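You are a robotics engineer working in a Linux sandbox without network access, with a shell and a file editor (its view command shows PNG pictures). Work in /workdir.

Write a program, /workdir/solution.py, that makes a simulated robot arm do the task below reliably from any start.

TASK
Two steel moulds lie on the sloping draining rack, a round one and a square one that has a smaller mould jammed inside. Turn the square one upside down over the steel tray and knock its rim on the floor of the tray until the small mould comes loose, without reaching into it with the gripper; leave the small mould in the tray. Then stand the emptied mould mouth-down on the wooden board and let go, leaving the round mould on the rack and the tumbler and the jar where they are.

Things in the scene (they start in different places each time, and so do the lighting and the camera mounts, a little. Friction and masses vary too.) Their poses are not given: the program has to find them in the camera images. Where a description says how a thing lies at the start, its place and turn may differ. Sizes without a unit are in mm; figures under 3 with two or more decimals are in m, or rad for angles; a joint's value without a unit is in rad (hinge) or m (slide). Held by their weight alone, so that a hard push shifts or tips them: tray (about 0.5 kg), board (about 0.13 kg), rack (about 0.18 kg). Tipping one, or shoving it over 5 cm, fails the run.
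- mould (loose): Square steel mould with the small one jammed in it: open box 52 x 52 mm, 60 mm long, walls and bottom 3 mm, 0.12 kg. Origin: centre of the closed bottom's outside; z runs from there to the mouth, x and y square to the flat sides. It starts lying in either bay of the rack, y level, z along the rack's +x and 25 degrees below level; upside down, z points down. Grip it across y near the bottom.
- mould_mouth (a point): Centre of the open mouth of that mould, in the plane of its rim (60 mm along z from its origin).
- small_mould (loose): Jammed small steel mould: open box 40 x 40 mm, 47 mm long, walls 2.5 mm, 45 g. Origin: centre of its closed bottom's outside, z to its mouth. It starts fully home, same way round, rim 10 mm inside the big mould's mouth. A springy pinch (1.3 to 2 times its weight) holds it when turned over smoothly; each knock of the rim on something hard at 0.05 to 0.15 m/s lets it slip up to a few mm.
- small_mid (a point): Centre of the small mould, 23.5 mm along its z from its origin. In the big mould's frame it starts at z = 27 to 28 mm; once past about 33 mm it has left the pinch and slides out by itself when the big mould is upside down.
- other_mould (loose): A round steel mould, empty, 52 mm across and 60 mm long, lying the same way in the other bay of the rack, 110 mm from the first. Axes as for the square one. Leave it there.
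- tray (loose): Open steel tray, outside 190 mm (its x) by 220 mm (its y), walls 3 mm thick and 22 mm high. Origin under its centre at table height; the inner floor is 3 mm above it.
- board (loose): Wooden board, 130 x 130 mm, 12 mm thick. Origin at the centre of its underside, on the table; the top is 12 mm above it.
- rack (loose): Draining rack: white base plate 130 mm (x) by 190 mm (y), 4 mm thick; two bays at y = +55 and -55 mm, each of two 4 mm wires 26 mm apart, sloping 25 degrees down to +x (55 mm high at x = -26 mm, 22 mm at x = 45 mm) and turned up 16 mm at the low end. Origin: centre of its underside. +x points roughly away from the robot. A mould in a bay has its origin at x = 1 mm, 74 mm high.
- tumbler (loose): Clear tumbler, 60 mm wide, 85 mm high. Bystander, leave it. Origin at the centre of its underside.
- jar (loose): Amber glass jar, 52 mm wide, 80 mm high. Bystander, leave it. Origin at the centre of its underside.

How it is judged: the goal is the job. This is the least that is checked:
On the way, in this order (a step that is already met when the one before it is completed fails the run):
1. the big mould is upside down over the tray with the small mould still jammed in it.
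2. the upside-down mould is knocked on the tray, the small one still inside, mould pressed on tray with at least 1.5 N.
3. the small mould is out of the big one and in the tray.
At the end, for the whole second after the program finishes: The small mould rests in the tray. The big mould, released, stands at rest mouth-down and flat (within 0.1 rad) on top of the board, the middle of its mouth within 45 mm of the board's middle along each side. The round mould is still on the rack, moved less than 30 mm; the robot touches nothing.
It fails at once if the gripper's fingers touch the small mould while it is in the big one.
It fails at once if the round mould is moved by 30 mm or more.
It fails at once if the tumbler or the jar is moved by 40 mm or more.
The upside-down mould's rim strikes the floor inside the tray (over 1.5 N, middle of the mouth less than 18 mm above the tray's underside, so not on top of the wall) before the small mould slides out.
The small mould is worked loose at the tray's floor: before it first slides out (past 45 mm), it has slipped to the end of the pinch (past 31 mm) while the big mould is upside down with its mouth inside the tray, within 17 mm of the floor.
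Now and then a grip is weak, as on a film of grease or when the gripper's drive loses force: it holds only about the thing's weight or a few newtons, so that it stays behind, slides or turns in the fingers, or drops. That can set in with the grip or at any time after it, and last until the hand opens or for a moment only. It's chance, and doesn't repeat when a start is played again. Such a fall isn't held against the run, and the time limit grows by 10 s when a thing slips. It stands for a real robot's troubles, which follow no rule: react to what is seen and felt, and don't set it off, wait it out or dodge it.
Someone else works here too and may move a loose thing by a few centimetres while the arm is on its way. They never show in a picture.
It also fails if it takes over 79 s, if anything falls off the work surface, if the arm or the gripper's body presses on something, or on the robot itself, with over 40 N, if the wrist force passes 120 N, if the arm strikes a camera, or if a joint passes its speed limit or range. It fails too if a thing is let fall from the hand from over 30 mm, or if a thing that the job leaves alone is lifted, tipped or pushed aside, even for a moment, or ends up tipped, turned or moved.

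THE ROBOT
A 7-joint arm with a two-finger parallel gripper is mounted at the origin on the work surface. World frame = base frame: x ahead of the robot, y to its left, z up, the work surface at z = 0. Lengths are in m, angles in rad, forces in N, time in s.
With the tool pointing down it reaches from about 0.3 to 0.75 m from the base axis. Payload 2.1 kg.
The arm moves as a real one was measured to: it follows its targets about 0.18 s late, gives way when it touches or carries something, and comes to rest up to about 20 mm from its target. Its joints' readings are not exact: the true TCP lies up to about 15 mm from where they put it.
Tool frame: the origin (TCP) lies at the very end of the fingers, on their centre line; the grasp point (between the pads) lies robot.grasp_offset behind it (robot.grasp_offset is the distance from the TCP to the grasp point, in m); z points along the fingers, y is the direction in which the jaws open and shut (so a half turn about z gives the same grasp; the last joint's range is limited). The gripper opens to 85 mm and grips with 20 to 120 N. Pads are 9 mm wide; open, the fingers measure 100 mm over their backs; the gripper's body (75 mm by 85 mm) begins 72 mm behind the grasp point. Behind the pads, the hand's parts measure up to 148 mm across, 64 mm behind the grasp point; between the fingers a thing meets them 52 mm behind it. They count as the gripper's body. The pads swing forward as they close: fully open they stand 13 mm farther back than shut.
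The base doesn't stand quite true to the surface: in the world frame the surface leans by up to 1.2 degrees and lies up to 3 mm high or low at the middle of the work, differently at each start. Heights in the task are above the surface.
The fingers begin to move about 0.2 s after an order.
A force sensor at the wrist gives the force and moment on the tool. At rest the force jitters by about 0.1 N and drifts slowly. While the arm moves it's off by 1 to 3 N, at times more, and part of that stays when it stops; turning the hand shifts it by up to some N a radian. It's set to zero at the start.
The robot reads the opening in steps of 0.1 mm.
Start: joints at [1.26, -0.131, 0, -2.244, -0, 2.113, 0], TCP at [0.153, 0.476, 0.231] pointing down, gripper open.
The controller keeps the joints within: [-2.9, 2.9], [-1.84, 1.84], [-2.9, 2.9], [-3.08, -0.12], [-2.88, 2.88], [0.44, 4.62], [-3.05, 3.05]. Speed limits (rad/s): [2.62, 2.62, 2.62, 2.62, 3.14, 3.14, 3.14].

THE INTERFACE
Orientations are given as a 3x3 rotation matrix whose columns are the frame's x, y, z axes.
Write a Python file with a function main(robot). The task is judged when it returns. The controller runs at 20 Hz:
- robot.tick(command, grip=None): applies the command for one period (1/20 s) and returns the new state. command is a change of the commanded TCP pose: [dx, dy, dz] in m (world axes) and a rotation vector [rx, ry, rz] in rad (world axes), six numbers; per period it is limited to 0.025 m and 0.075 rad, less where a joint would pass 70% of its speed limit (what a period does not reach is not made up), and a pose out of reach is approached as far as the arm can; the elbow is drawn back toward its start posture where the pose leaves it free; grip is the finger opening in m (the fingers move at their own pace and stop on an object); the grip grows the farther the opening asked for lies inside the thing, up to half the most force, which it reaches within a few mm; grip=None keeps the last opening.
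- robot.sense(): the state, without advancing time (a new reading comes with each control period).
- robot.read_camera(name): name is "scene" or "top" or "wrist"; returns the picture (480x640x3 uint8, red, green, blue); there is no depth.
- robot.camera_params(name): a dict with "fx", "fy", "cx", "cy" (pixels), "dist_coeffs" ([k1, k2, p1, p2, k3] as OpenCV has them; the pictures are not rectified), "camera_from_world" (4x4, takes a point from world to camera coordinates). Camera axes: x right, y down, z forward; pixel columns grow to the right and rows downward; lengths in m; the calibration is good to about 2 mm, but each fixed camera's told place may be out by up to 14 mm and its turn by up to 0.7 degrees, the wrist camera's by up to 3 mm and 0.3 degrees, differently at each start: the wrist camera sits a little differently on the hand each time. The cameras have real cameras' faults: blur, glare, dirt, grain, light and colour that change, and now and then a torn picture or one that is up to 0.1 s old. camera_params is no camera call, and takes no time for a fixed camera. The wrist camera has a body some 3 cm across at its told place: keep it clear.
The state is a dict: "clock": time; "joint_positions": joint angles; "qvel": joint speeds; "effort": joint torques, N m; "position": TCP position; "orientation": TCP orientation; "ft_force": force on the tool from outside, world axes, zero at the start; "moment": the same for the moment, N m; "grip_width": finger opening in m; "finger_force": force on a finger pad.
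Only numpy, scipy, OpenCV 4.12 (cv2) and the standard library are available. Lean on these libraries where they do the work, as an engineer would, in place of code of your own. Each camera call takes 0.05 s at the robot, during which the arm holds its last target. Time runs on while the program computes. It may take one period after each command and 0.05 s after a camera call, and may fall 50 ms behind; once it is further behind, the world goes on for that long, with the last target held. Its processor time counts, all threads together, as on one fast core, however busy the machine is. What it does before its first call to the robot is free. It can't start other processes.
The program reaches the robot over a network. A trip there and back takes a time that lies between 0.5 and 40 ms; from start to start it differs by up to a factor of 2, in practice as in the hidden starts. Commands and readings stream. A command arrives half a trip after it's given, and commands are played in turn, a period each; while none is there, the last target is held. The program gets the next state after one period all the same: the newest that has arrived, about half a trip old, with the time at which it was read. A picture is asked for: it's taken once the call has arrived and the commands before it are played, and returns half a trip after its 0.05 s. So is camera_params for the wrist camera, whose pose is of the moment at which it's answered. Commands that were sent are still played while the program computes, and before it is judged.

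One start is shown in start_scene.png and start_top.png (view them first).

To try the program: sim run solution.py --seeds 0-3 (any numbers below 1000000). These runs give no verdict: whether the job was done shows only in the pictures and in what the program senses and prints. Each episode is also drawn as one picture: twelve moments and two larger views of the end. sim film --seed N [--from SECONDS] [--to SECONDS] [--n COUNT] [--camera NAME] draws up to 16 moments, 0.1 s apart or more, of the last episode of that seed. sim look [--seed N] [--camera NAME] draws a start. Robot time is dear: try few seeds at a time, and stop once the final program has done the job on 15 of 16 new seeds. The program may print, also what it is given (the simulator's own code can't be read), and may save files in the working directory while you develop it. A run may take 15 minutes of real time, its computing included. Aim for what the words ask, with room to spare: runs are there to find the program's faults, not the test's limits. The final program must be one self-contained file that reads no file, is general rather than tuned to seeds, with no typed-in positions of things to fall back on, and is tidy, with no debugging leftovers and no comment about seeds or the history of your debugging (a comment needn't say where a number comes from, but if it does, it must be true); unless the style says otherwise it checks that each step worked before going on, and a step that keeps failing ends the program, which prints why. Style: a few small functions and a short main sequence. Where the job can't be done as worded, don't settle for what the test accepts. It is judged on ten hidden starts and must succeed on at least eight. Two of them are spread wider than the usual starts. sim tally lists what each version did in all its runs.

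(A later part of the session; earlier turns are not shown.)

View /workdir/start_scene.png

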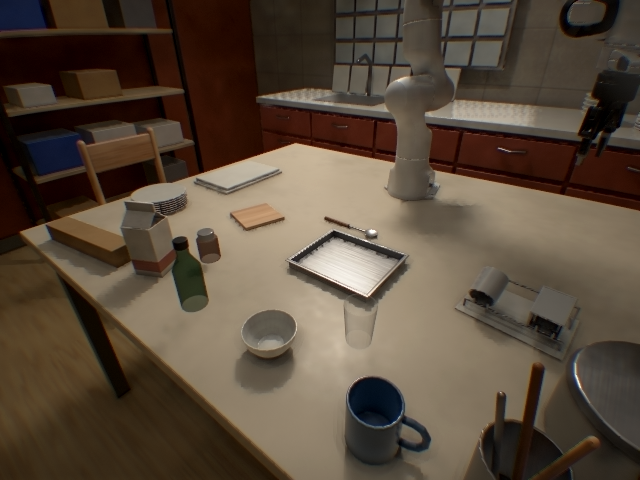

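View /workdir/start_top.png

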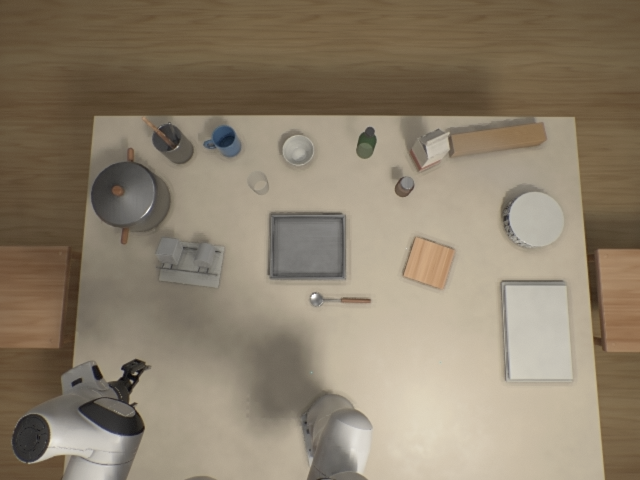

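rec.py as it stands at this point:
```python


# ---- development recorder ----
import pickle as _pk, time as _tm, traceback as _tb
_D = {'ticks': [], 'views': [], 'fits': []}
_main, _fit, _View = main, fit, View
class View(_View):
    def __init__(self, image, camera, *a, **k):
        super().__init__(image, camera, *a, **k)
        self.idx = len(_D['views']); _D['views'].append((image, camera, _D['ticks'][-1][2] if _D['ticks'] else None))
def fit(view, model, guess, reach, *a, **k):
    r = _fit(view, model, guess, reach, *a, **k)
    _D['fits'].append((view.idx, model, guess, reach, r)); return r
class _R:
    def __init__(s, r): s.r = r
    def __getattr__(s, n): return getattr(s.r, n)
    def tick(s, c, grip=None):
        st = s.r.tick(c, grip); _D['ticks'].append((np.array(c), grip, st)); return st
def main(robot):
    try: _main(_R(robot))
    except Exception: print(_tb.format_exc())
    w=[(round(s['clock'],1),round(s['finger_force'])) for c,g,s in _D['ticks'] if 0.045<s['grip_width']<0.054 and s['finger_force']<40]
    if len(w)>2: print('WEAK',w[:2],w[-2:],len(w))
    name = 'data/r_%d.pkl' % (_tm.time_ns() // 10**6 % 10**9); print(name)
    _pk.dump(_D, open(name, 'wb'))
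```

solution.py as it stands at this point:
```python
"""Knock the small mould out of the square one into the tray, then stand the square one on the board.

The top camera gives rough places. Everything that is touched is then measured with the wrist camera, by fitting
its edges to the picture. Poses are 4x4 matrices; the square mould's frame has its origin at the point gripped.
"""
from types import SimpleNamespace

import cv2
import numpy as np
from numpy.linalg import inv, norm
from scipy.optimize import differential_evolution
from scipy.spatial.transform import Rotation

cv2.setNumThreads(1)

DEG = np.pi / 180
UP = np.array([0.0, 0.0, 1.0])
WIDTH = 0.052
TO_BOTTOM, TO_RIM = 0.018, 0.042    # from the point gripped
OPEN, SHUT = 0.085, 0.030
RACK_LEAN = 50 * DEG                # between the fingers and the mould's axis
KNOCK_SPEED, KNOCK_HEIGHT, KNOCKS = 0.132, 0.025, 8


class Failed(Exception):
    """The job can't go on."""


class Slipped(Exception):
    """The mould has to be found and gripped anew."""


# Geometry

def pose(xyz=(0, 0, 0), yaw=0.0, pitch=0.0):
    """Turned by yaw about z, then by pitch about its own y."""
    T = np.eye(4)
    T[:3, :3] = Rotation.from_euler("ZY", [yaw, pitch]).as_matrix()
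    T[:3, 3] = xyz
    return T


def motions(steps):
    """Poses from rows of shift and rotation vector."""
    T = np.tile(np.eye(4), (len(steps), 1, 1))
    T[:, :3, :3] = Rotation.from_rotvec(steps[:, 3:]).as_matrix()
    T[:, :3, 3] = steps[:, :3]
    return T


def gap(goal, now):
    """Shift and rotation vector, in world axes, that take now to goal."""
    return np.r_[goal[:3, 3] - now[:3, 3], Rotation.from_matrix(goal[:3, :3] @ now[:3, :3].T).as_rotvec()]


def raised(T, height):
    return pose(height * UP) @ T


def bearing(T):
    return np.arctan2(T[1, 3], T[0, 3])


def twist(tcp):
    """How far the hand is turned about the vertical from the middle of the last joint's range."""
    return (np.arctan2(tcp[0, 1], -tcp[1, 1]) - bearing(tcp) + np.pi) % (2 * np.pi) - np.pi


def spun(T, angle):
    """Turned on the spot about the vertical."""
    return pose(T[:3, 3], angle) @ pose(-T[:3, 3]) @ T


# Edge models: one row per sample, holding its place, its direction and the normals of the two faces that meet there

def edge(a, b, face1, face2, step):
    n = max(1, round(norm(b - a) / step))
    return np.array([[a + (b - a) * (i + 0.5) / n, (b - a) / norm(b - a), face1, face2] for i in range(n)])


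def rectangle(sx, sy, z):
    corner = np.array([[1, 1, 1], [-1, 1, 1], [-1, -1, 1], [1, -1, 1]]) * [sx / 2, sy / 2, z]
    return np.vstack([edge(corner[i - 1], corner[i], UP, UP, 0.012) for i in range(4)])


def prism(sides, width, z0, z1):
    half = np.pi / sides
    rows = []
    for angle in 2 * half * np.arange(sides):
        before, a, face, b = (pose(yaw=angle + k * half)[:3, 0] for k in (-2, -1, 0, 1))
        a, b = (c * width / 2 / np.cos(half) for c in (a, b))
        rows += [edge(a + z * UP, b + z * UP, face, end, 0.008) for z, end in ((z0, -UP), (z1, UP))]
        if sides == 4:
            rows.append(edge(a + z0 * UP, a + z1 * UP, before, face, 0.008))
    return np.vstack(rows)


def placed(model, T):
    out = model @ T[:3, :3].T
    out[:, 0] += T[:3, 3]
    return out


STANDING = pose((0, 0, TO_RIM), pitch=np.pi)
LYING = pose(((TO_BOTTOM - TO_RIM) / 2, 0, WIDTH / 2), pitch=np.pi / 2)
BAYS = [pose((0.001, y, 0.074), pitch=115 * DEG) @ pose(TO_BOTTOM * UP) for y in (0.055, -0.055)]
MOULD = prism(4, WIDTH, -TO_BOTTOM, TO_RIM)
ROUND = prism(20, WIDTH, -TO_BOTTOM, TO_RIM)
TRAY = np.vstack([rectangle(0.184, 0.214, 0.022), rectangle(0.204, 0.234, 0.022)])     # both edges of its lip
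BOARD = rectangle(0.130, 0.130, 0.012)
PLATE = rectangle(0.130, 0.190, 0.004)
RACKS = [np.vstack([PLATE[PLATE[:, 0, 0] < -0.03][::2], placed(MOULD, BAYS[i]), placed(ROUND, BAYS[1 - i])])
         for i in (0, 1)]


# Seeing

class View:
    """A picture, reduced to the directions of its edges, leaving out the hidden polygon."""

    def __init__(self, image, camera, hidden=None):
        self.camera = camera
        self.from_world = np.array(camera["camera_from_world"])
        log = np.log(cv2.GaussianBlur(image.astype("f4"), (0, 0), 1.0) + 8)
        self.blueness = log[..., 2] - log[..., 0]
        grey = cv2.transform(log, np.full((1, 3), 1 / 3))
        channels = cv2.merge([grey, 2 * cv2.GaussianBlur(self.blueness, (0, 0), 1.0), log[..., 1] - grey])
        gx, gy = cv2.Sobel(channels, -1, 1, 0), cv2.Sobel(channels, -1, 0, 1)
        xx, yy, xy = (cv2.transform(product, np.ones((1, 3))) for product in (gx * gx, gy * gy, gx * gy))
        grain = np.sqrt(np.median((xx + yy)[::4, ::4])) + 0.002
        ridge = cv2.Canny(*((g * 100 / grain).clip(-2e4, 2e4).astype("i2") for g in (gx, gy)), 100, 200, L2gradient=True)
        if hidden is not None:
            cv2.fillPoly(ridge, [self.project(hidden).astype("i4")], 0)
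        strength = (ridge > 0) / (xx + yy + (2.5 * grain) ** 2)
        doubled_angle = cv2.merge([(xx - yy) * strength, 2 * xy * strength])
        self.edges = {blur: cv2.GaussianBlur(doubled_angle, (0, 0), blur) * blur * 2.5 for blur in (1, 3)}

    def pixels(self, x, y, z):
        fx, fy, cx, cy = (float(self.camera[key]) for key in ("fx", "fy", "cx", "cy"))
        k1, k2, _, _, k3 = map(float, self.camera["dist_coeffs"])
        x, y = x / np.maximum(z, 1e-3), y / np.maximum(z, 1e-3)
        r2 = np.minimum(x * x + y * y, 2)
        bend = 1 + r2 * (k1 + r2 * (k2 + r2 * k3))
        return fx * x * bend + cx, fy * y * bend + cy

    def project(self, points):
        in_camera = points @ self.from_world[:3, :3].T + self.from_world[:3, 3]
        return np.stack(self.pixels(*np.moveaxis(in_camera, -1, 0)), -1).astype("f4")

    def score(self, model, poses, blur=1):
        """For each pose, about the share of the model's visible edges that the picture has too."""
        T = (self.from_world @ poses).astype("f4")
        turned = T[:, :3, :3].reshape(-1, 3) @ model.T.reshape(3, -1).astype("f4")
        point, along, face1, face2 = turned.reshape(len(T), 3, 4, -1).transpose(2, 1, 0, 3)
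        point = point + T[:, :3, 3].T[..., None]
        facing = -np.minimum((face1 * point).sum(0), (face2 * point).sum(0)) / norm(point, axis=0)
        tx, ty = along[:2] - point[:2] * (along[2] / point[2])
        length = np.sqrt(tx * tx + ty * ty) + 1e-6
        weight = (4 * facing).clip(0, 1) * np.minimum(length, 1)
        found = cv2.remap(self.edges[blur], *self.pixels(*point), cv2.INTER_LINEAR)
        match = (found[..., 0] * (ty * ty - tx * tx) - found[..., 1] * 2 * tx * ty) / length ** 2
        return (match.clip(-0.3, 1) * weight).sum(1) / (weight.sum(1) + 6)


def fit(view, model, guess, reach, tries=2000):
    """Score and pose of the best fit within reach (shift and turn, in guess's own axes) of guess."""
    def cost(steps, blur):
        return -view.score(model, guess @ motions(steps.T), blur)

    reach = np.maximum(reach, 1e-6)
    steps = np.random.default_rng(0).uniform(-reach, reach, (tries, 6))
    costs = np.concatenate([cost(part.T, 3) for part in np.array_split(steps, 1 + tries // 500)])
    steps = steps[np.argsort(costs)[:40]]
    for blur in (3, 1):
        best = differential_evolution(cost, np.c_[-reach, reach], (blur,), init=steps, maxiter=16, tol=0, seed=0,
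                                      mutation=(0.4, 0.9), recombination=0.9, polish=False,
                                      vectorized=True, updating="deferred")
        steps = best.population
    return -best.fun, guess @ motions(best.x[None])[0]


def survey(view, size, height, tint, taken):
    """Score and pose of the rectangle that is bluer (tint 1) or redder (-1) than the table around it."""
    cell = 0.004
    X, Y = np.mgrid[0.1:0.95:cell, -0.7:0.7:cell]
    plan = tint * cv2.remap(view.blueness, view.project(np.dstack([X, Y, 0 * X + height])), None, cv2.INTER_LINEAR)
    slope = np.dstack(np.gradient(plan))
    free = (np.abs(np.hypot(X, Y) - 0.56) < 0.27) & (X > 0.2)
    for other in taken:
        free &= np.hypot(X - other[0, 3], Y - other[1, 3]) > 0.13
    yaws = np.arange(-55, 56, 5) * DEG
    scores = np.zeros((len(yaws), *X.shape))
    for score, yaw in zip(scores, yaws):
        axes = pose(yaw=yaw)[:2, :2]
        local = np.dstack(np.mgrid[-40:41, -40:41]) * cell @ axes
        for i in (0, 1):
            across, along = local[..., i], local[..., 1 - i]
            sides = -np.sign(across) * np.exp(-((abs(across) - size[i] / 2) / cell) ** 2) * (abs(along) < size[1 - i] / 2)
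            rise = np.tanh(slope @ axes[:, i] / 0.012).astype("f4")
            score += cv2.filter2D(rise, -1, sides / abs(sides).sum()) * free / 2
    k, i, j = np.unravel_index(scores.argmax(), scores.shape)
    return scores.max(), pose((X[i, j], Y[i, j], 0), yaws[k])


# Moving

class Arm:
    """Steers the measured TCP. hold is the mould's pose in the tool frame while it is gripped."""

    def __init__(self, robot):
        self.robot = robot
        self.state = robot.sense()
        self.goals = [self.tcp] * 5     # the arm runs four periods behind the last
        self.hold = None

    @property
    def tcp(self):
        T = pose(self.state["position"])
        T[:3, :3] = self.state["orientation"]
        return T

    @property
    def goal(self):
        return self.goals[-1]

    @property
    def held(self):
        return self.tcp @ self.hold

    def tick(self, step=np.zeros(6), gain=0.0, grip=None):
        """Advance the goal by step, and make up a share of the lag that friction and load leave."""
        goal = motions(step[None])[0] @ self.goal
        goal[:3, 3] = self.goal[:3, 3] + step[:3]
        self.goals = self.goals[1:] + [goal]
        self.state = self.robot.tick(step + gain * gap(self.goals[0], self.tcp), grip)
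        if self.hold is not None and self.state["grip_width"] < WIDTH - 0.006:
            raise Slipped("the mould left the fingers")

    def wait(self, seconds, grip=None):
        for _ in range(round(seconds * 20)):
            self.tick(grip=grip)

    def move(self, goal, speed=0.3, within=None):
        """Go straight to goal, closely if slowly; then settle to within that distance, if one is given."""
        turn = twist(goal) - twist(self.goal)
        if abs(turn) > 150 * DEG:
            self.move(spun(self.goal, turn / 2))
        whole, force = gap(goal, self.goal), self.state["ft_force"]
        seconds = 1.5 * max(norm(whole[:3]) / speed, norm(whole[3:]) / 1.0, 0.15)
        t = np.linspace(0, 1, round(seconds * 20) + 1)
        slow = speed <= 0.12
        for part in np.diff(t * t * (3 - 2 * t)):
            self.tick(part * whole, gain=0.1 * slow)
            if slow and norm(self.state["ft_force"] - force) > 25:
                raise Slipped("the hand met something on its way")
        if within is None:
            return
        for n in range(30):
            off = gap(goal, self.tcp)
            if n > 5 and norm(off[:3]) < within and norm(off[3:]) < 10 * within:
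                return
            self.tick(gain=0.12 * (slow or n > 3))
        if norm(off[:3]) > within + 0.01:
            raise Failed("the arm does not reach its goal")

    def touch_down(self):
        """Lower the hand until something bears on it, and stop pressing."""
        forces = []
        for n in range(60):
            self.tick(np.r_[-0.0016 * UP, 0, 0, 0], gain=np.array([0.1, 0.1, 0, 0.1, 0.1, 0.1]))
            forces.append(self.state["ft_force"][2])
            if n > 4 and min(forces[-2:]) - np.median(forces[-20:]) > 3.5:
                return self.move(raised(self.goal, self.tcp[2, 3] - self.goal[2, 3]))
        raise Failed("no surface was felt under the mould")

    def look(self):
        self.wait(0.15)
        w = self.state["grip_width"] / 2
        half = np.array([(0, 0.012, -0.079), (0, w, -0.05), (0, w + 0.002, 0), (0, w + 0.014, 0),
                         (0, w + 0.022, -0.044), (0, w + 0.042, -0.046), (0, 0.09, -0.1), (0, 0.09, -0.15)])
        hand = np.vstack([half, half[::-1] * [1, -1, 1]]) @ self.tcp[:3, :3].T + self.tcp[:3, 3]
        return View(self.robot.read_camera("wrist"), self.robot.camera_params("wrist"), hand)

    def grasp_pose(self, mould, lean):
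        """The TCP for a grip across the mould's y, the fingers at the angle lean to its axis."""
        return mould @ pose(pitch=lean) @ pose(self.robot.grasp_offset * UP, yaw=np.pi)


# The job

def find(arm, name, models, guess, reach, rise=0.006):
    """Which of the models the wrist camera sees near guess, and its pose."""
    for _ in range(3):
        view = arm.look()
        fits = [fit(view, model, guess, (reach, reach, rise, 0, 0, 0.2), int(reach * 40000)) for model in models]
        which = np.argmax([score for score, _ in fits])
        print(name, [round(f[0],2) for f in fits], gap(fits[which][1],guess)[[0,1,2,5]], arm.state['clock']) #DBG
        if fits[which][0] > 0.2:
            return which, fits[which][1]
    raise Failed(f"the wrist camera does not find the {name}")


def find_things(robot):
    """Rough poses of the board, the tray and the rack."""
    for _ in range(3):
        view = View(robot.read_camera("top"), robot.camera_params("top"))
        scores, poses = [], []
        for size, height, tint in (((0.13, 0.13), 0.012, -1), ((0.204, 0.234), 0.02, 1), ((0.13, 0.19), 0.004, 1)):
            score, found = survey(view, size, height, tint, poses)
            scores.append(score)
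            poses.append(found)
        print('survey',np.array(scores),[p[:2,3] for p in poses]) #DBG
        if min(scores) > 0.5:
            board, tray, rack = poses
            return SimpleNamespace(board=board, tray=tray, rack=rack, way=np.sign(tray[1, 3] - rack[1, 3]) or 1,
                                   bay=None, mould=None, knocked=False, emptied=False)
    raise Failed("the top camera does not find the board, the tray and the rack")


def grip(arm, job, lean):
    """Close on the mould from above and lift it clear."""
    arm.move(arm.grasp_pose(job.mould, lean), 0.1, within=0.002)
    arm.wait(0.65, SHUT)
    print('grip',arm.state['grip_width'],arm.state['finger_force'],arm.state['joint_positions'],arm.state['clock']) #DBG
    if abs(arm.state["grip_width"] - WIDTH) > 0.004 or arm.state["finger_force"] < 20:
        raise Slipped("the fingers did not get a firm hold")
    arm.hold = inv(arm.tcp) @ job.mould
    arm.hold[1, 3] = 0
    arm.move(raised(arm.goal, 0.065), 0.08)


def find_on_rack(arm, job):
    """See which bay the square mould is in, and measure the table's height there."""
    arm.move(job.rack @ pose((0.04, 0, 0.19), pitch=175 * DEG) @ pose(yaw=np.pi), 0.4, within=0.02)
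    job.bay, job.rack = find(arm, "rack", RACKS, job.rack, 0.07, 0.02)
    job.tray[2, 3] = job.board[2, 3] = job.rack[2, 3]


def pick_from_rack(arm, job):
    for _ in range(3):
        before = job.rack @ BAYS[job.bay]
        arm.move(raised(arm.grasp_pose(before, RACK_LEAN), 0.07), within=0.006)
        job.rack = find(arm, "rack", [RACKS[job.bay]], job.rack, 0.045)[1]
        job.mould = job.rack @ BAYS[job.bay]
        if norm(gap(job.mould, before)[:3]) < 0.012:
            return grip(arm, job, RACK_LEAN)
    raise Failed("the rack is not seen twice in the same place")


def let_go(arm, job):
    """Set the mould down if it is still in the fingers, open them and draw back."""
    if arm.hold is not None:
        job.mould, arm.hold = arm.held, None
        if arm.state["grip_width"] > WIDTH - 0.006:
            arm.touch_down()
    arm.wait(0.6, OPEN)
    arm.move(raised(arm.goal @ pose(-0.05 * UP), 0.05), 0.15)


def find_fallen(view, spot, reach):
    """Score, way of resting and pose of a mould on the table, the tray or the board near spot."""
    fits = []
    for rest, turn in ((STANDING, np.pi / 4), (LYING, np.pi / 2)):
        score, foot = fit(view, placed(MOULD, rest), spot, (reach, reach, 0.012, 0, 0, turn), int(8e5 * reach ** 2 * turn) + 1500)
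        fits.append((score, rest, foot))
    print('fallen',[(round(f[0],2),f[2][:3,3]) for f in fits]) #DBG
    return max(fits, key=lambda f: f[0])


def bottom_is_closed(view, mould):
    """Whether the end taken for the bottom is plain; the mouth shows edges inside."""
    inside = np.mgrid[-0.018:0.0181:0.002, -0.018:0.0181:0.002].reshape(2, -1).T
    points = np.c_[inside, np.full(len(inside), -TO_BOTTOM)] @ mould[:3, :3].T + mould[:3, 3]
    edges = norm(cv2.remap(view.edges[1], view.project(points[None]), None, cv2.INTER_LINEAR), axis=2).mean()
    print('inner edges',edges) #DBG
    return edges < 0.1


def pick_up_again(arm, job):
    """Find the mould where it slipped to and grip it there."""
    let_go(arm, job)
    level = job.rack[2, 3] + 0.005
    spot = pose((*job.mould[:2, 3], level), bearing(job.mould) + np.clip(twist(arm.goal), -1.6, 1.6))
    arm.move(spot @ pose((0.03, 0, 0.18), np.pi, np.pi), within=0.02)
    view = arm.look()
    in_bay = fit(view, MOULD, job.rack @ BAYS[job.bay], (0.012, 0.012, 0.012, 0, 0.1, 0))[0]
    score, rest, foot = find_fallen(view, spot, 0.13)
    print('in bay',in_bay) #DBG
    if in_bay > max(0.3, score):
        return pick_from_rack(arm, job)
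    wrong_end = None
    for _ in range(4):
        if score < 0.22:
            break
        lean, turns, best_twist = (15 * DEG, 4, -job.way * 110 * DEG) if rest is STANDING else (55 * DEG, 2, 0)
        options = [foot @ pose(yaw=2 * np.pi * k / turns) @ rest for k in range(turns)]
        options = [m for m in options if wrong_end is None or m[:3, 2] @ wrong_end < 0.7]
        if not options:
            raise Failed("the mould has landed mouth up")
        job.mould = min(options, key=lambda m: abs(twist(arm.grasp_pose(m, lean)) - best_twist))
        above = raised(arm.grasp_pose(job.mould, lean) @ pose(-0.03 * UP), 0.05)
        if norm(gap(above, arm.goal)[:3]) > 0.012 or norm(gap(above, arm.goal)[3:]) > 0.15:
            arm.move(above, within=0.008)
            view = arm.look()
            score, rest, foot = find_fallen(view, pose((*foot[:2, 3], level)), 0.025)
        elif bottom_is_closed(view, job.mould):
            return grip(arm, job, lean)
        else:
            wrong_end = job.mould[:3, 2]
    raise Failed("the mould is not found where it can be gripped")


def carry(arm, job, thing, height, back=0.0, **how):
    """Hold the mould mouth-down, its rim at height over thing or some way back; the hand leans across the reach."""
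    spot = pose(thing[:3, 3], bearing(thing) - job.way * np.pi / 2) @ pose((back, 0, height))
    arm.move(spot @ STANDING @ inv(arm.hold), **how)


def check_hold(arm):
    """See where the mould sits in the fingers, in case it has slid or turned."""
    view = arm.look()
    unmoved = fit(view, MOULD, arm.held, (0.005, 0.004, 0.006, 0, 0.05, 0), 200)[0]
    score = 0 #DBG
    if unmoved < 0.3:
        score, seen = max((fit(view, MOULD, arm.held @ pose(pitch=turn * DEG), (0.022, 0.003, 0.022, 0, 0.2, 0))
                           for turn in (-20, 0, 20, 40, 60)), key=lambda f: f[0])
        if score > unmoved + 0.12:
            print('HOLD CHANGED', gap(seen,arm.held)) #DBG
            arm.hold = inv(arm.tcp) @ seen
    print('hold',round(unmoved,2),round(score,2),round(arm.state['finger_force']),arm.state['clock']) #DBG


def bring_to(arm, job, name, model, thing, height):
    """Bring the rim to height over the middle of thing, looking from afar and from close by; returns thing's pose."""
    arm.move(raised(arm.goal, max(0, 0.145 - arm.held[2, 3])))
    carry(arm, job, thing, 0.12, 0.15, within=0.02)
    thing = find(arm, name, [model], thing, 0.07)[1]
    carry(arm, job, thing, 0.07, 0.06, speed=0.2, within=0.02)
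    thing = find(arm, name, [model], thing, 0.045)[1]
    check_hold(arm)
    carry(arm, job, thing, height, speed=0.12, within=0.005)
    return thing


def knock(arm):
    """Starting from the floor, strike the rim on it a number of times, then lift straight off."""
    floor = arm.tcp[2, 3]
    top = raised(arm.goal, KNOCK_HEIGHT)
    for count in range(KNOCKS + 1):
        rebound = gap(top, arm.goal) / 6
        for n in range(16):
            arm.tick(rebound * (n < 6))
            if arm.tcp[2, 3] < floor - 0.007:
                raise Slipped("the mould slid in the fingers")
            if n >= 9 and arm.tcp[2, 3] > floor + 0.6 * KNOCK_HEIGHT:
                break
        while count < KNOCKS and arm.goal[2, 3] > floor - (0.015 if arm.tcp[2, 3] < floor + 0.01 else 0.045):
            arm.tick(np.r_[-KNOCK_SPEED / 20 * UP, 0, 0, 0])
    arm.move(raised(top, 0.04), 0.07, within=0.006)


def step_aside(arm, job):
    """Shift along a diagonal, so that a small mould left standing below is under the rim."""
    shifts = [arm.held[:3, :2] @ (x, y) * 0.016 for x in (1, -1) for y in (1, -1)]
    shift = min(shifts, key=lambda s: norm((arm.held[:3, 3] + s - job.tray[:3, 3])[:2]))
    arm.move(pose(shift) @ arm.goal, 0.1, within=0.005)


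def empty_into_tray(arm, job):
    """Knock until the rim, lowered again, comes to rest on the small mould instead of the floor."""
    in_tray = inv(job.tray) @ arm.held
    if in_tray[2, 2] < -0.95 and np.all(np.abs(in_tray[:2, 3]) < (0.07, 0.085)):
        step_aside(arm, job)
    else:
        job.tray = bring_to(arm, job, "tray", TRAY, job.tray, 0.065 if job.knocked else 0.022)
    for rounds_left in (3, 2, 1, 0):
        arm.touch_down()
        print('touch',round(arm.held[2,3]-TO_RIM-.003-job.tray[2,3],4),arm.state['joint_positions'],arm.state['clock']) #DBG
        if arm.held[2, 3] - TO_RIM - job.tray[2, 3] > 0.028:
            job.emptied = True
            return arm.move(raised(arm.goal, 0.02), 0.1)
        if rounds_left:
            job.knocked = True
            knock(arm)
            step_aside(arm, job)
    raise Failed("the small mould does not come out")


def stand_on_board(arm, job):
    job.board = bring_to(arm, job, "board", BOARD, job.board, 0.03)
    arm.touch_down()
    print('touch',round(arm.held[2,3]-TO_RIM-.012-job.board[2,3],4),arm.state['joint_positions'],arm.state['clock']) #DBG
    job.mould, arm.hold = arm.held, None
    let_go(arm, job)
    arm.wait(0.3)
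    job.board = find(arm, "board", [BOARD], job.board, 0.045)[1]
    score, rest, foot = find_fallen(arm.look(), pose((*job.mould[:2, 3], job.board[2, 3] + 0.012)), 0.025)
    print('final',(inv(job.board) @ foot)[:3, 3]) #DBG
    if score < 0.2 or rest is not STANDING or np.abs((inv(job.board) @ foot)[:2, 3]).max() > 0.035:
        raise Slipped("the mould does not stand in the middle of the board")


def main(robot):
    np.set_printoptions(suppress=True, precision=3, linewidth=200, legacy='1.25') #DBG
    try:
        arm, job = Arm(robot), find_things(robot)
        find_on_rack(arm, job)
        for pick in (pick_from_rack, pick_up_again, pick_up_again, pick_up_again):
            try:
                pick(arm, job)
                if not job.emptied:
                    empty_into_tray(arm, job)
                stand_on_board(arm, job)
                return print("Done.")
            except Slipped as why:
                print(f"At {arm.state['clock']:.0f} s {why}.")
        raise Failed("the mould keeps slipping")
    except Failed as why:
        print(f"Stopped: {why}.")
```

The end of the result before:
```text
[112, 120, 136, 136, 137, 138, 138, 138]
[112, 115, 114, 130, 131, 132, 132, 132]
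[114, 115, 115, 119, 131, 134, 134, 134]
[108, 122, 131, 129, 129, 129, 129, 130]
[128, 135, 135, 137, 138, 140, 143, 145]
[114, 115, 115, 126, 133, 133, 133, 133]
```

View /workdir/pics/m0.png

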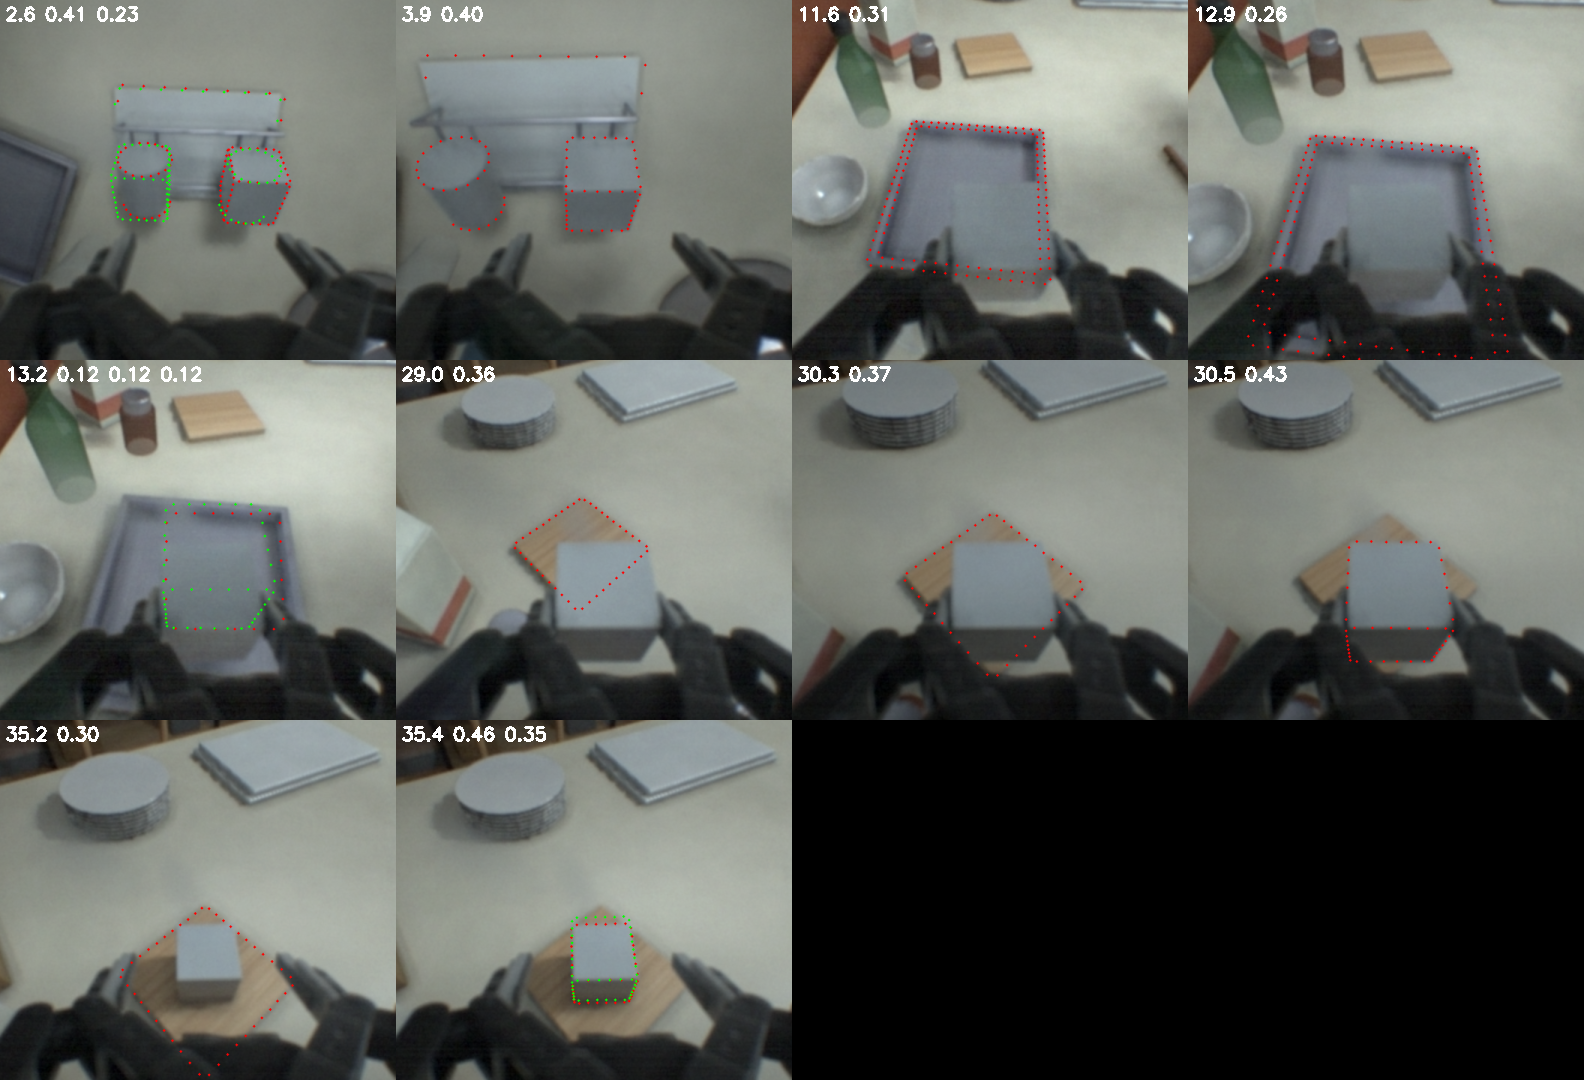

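```bash
cd /workdir; python3 - <<'E'
s=open('solution.py').read()
s=s.replace('''    """Hold the mould mouth-down, its rim at height over thing or some way back; the hand leans across the reach."""
    spot = pose(thing[:3, 3], bearing(thing) - job.way * np.pi / 2) @ pose((back, 0, height))
''','''    """Hold the mould mouth-down, its rim at height over thing or some way back from it.

    The hand leans sideways, and towards the base when far out, which spares reach and what stands beyond."""
    sideways = np.interp(norm(thing[:2, 3]), (0.5, 0.7), (90, 118)) * DEG
    spot = pose(thing[:3, 3], bearing(thing) - job.way * sideways) @ pose((back, 0, height))
''')
s=s.replace('''def check_hold(arm):
    """See where the mould sits in the fingers, in case it has slid or turned."""
    view = arm.look()
''','''def check_hold(arm, earlier):
    """See where the mould sits in the fingers, in case it has slid or turned.

    Blending in an earlier view fades the background's edges but not the mould's."""
    view = arm.look()
    view.edges = {blur: (edges + earlier.edges[blur]) / 2 for blur, edges in view.edges.items()}
''')
s=s.replace('''    carry(arm, job, thing, 0.07, 0.06''','''    from_afar = arm.look()
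    carry(arm, job, thing, 0.07, 0.06''').replace("    check_hold(arm)\n","    check_hold(arm, from_afar)\n")
s=s.replace("if score > unmoved + 0.12:","if score > max(unmoved + 0.12, 0.25):")
open('solution.py','w').write(s)
s=open('rec.py').read()
s=s.replace('''        st = s.r.tick(c, grip);''','''        now = _D['ticks'][-1][2]['clock'] if _D['ticks'] else 0
        if grip == SHUT and 't0' not in _D: _D['t0'] = now
        if _INJ and 't0' in _D and not _D.get('over') and now > _D['t0'] + _INJ[0]:
            if grip == OPEN: _D['over'] = 1
            elif now > _D['t0'] + _INJ[0] + _INJ[1]: _D['over'] = 1; grip = SHUT
            else: grip = _INJ[2]
        st = s.r.tick(c, grip);''').replace("_main, _fit,","_INJ = None\n_main, _fit,")
open('rec.py','w').write(s)
E
cat > inj.sh <<'E'
# seed, time after closing, duration, opening
cat solution.py rec.py | sed "s/^_INJ = None/_INJ = ($2,$3,$4)/" > inj_$1.py; echo "== $*"; sim run inj_$1.py --seeds $1 | grep -v -e survey -e '^1 run'
E
mv data/r_* old; (bash inj.sh 10 1.1 .3 .056 >o1 & bash inj.sh 11 3.5 .3 .056 >o2 & bash inj.sh 12 6.5 .3 .056 >o3 & bash inj.sh 13 12 30 .0519 >o4 ; wait); cat o1 o2 o3 o4
```

```text
== 10 1.1 .3 .056
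seed 10: ran (46.88 s, 1.14 s of it while the program computed)
  peaks (forces smoothed over 0.04 s; joint_speed as a share of its limit): {'wrist_N': 19.42, 'joint_speed': 0.52}
  printed:
    rack [0.3, 0.23] [ 0.013 -0.015  0.008 -0.038] 4.0833
    rack [0.43] [-0.001  0.002  0.001  0.012] 5.275
    grip 0.050673 62.40190483006131 [-0.265  0.343  0.009 -2.203  0.371  2.738 -0.913] 8.5417
    At 10 s the mould left the fingers.
    fallen [(0.35, array([ 0.652, -0.188,  0.001])), (0.37, array([ 0.588, -0.032,  0.001]))]
    in bay 0.3874586820602417
    rack [0.45] [ 0.004 -0.003 -0.003  0.011] 13.3667
    grip 0.050806000000000004 62.43154161661835 [-0.367  0.363  0.105 -2.191  0.311  2.748 -0.883] 16.6833
    tray [0.48] [ 0.006 -0.023 -0.004  0.038] 21.9833
    tray [0.42] [-0.001  0.011 -0.006 -0.006] 23.425
    hold 0.44 0 62 23.6417
    touch 0.003 [-0.501  0.66   0.341 -1.917  0.993  2.309  0.831] 26.1083
    touch 0.0488 [-0.507  0.609  0.38  -1.88   0.93   2.287  0.968] 37.3583
    board [0.41] [ 0.007 -0.014 -0.006  0.046] 38.9583
    board [0.45] [ 0.     0.004  0.002 -0.001] 40.4417
    hold 0.42 0 64 40.6583
    touch -0.0003 [-0.179  0.678  0.435 -1.894  0.95   2.37   0.903] 43.225
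    board [0.29] [-0.001  0.002 -0.004  0.003] 45.175
    fallen [(0.57, array([0.589, 0.282, 0.02 ])), (0.4, array([0.589, 0.288, 0.023]))]
    final [ 0.    -0.01   0.021]
    Done.
    data/r_224312673.pkl
seed 10 drawn, picture: /workdir/pics/film_32_10.png
== 11 3.5 .3 .056
seed 11: ran (69.48 s, 1.18 s of it while the program computed)
  peaks (forces smoothed over 0.04 s; joint_speed as a share of its limit): {'wrist_N': 22.06, 'joint_speed': 0.71}
  printed:
    rack [0.42, 0.23] [ 0.028  0.002 -0.002 -0.005] 3.1917
    rack [0.4] [-0.002  0.002  0.    -0.004] 4.6083
    grip 0.050806000000000004 62.28950772378994 [ 0.691  0.329 -0.155 -2.262 -0.345  2.765  1.049] 7.925
    At 11 s the mould left the fingers.
    fallen [(0.4, array([0.53 , 0.082, 0.001])), (0.53, array([0.528, 0.078, 0.01 ]))]
    in bay 0.11782529205083847
    fallen [(0.43, array([ 0.522,  0.069, -0.003])), (0.49, array([0.522, 0.07 , 0.001]))]
    fallen [(0.45, array([ 0.522,  0.073, -0.004])), (0.47, array([0.522, 0.073, 0.002]))]
    inner edges 0.0
    grip 0.050673 62.829710324294865 [-0.125  0.329  0.079 -2.373  1.227  2.55  -2.362] 20.8667
    tray [0.36] [ 0.031 -0.007 -0.006 -0.01 ] 25.1167
    tray [0.37] [-0.003  0.007  0.002 -0.   ] 26.7
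    hold 0.33 0 63 26.9667
    touch 0.0048 [ 0.397  0.471 -0.214 -2.23  -0.875  2.024 -0.495] 29.525
    touch 0.0042 [ 0.457  0.524 -0.26  -2.148 -0.807  2.01  -0.542] 42.375
    touch 0.0031 [ 0.452  0.488 -0.27  -2.219 -0.844  2.038 -0.513] 55.425
    touch 0.0022 [ 0.417  0.507 -0.279 -2.193 -0.864  2.055 -0.535] 68.175
    Stopped: the small mould does not come out.
    data/r_224348510.pkl
seed 11 drawn, picture: /workdir/pics/film_33_11.png
== 12 6.5 .3 .056
seed 12: ran (31.68 s, 1.36 s of it while the program computed)
  peaks (forces smoothed over 0.04 s; joint_speed as a share of its limit): {'wrist_N': 4.01, 'joint_speed': 0.7}
  printed:
    rack [0.44, 0.22] [ 0.004 -0.017  0.009 -0.014] 4.2083
    rack [0.44] [-0.003  0.002  0.004  0.032] 5.4417
    grip 0.05054 62.34807713374721 [-0.304  0.292 -0.032 -2.286  0.258  2.823 -0.507] 8.6583
    tray [0.24] [-0.    -0.033 -0.006 -0.024] 13.1083
    tray [0.3] [ 0.003  0.01  -0.005 -0.009] 14.4417
    hold 0.26 0.24 62 14.7083
    At 15 s the mould left the fingers.
    fallen [(0.52, array([0.445, 0.005, 0.009])), (0.7, array([0.446, 0.009, 0.014]))]
    in bay 0.11280450224876404
    fallen [(0.35, array([ 0.444, -0.003,  0.006])), (0.46, array([ 0.445, -0.   ,  0.009]))]
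    inner edges 0.33726567
    fallen [(0.32, array([0.441, 0.015, 0.007])), (0.39, array([0.442, 0.02 , 0.015]))]
    fallen [(0.3, array([0.443, 0.045, 0.026])), (0.41, array([0.44 , 0.017, 0.013]))]
    Stopped: the mould is not found where it can be gripped.
    data/r_224264437.pkl
seed 12 drawn, picture: /workdir/pics/film_31_12.png
== 13 12 30 .0519
seed 13: ran (42.61 s, 1.32 s of it while the program computed)
  peaks (forces smoothed over 0.04 s; joint_speed as a share of its limit): {'wrist_N': 17.05, 'joint_speed': 0.46}; upsets: ['tray was moved 32 mm at 3.2 s']
  printed:
    rack [0.45, 0.3] [-0.007 -0.014  0.009  0.012] 3.8
    rack [0.39] [-0.003  0.002  0.004  0.001] 5.025
    grip 0.05054 62.30544771348036 [-0.115  0.043 -0.13  -2.654  0.465  2.92  -0.795] 8.2333
    tray [0.38] [-0.033 -0.054 -0.005 -0.006] 13.6333
    tray [0.47] [ 0.006  0.006 -0.006  0.005] 14.85
    hold 0.4 0 66 15.125
    touch 0.0103 [-0.709  0.658  0.308 -1.887  1.033  2.311  0.854] 17.4417
    At 21 s the mould slid in the fingers.
    fallen [(0.66, array([ 0.659, -0.115,  0.013])), (0.55, array([ 0.656, -0.113,  0.019]))]
    in bay 0.4104614555835724
    fallen [(0.5, array([ 0.658, -0.114,  0.013])), (0.29, array([ 0.655, -0.116,  0.008]))]
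    inner edges 0.0
    grip 0.050008000000000004 63.04976316822149 [-0.369  0.577  0.146 -1.839  0.275  2.482  1.655] 29.1917
    touch 0.0587 [-0.391  0.428  0.143 -1.938  0.286  2.417  1.649] 32.2417
    board [0.75] [-0.005 -0.017 -0.006 -0.003] 34.4417
    board [0.58] [ 0.001  0.002  0.005 -0.004] 35.9083
    hold 0.37 0 63 36.1167
    touch 0.0046 [ 0.171  0.339  0.204 -2.188  0.341  2.529  1.386] 38.8667
    board [0.65] [ 0.     0.001  0.003 -0.008] 40.9167
    fallen [(0.67, array([0.512, 0.244, 0.031])), (0.46, array([0.51 , 0.243, 0.034]))]
    final [-0.001 -0.002  0.02 ]
    Done.
    WEAK [(12.1, 33), (12.1, 13)] [(22.2, 5), (22.2, 5)] 51
    data/r_224297423.pkl
seed 13 drawn, picture: /workdir/pics/film_34_13.png
```

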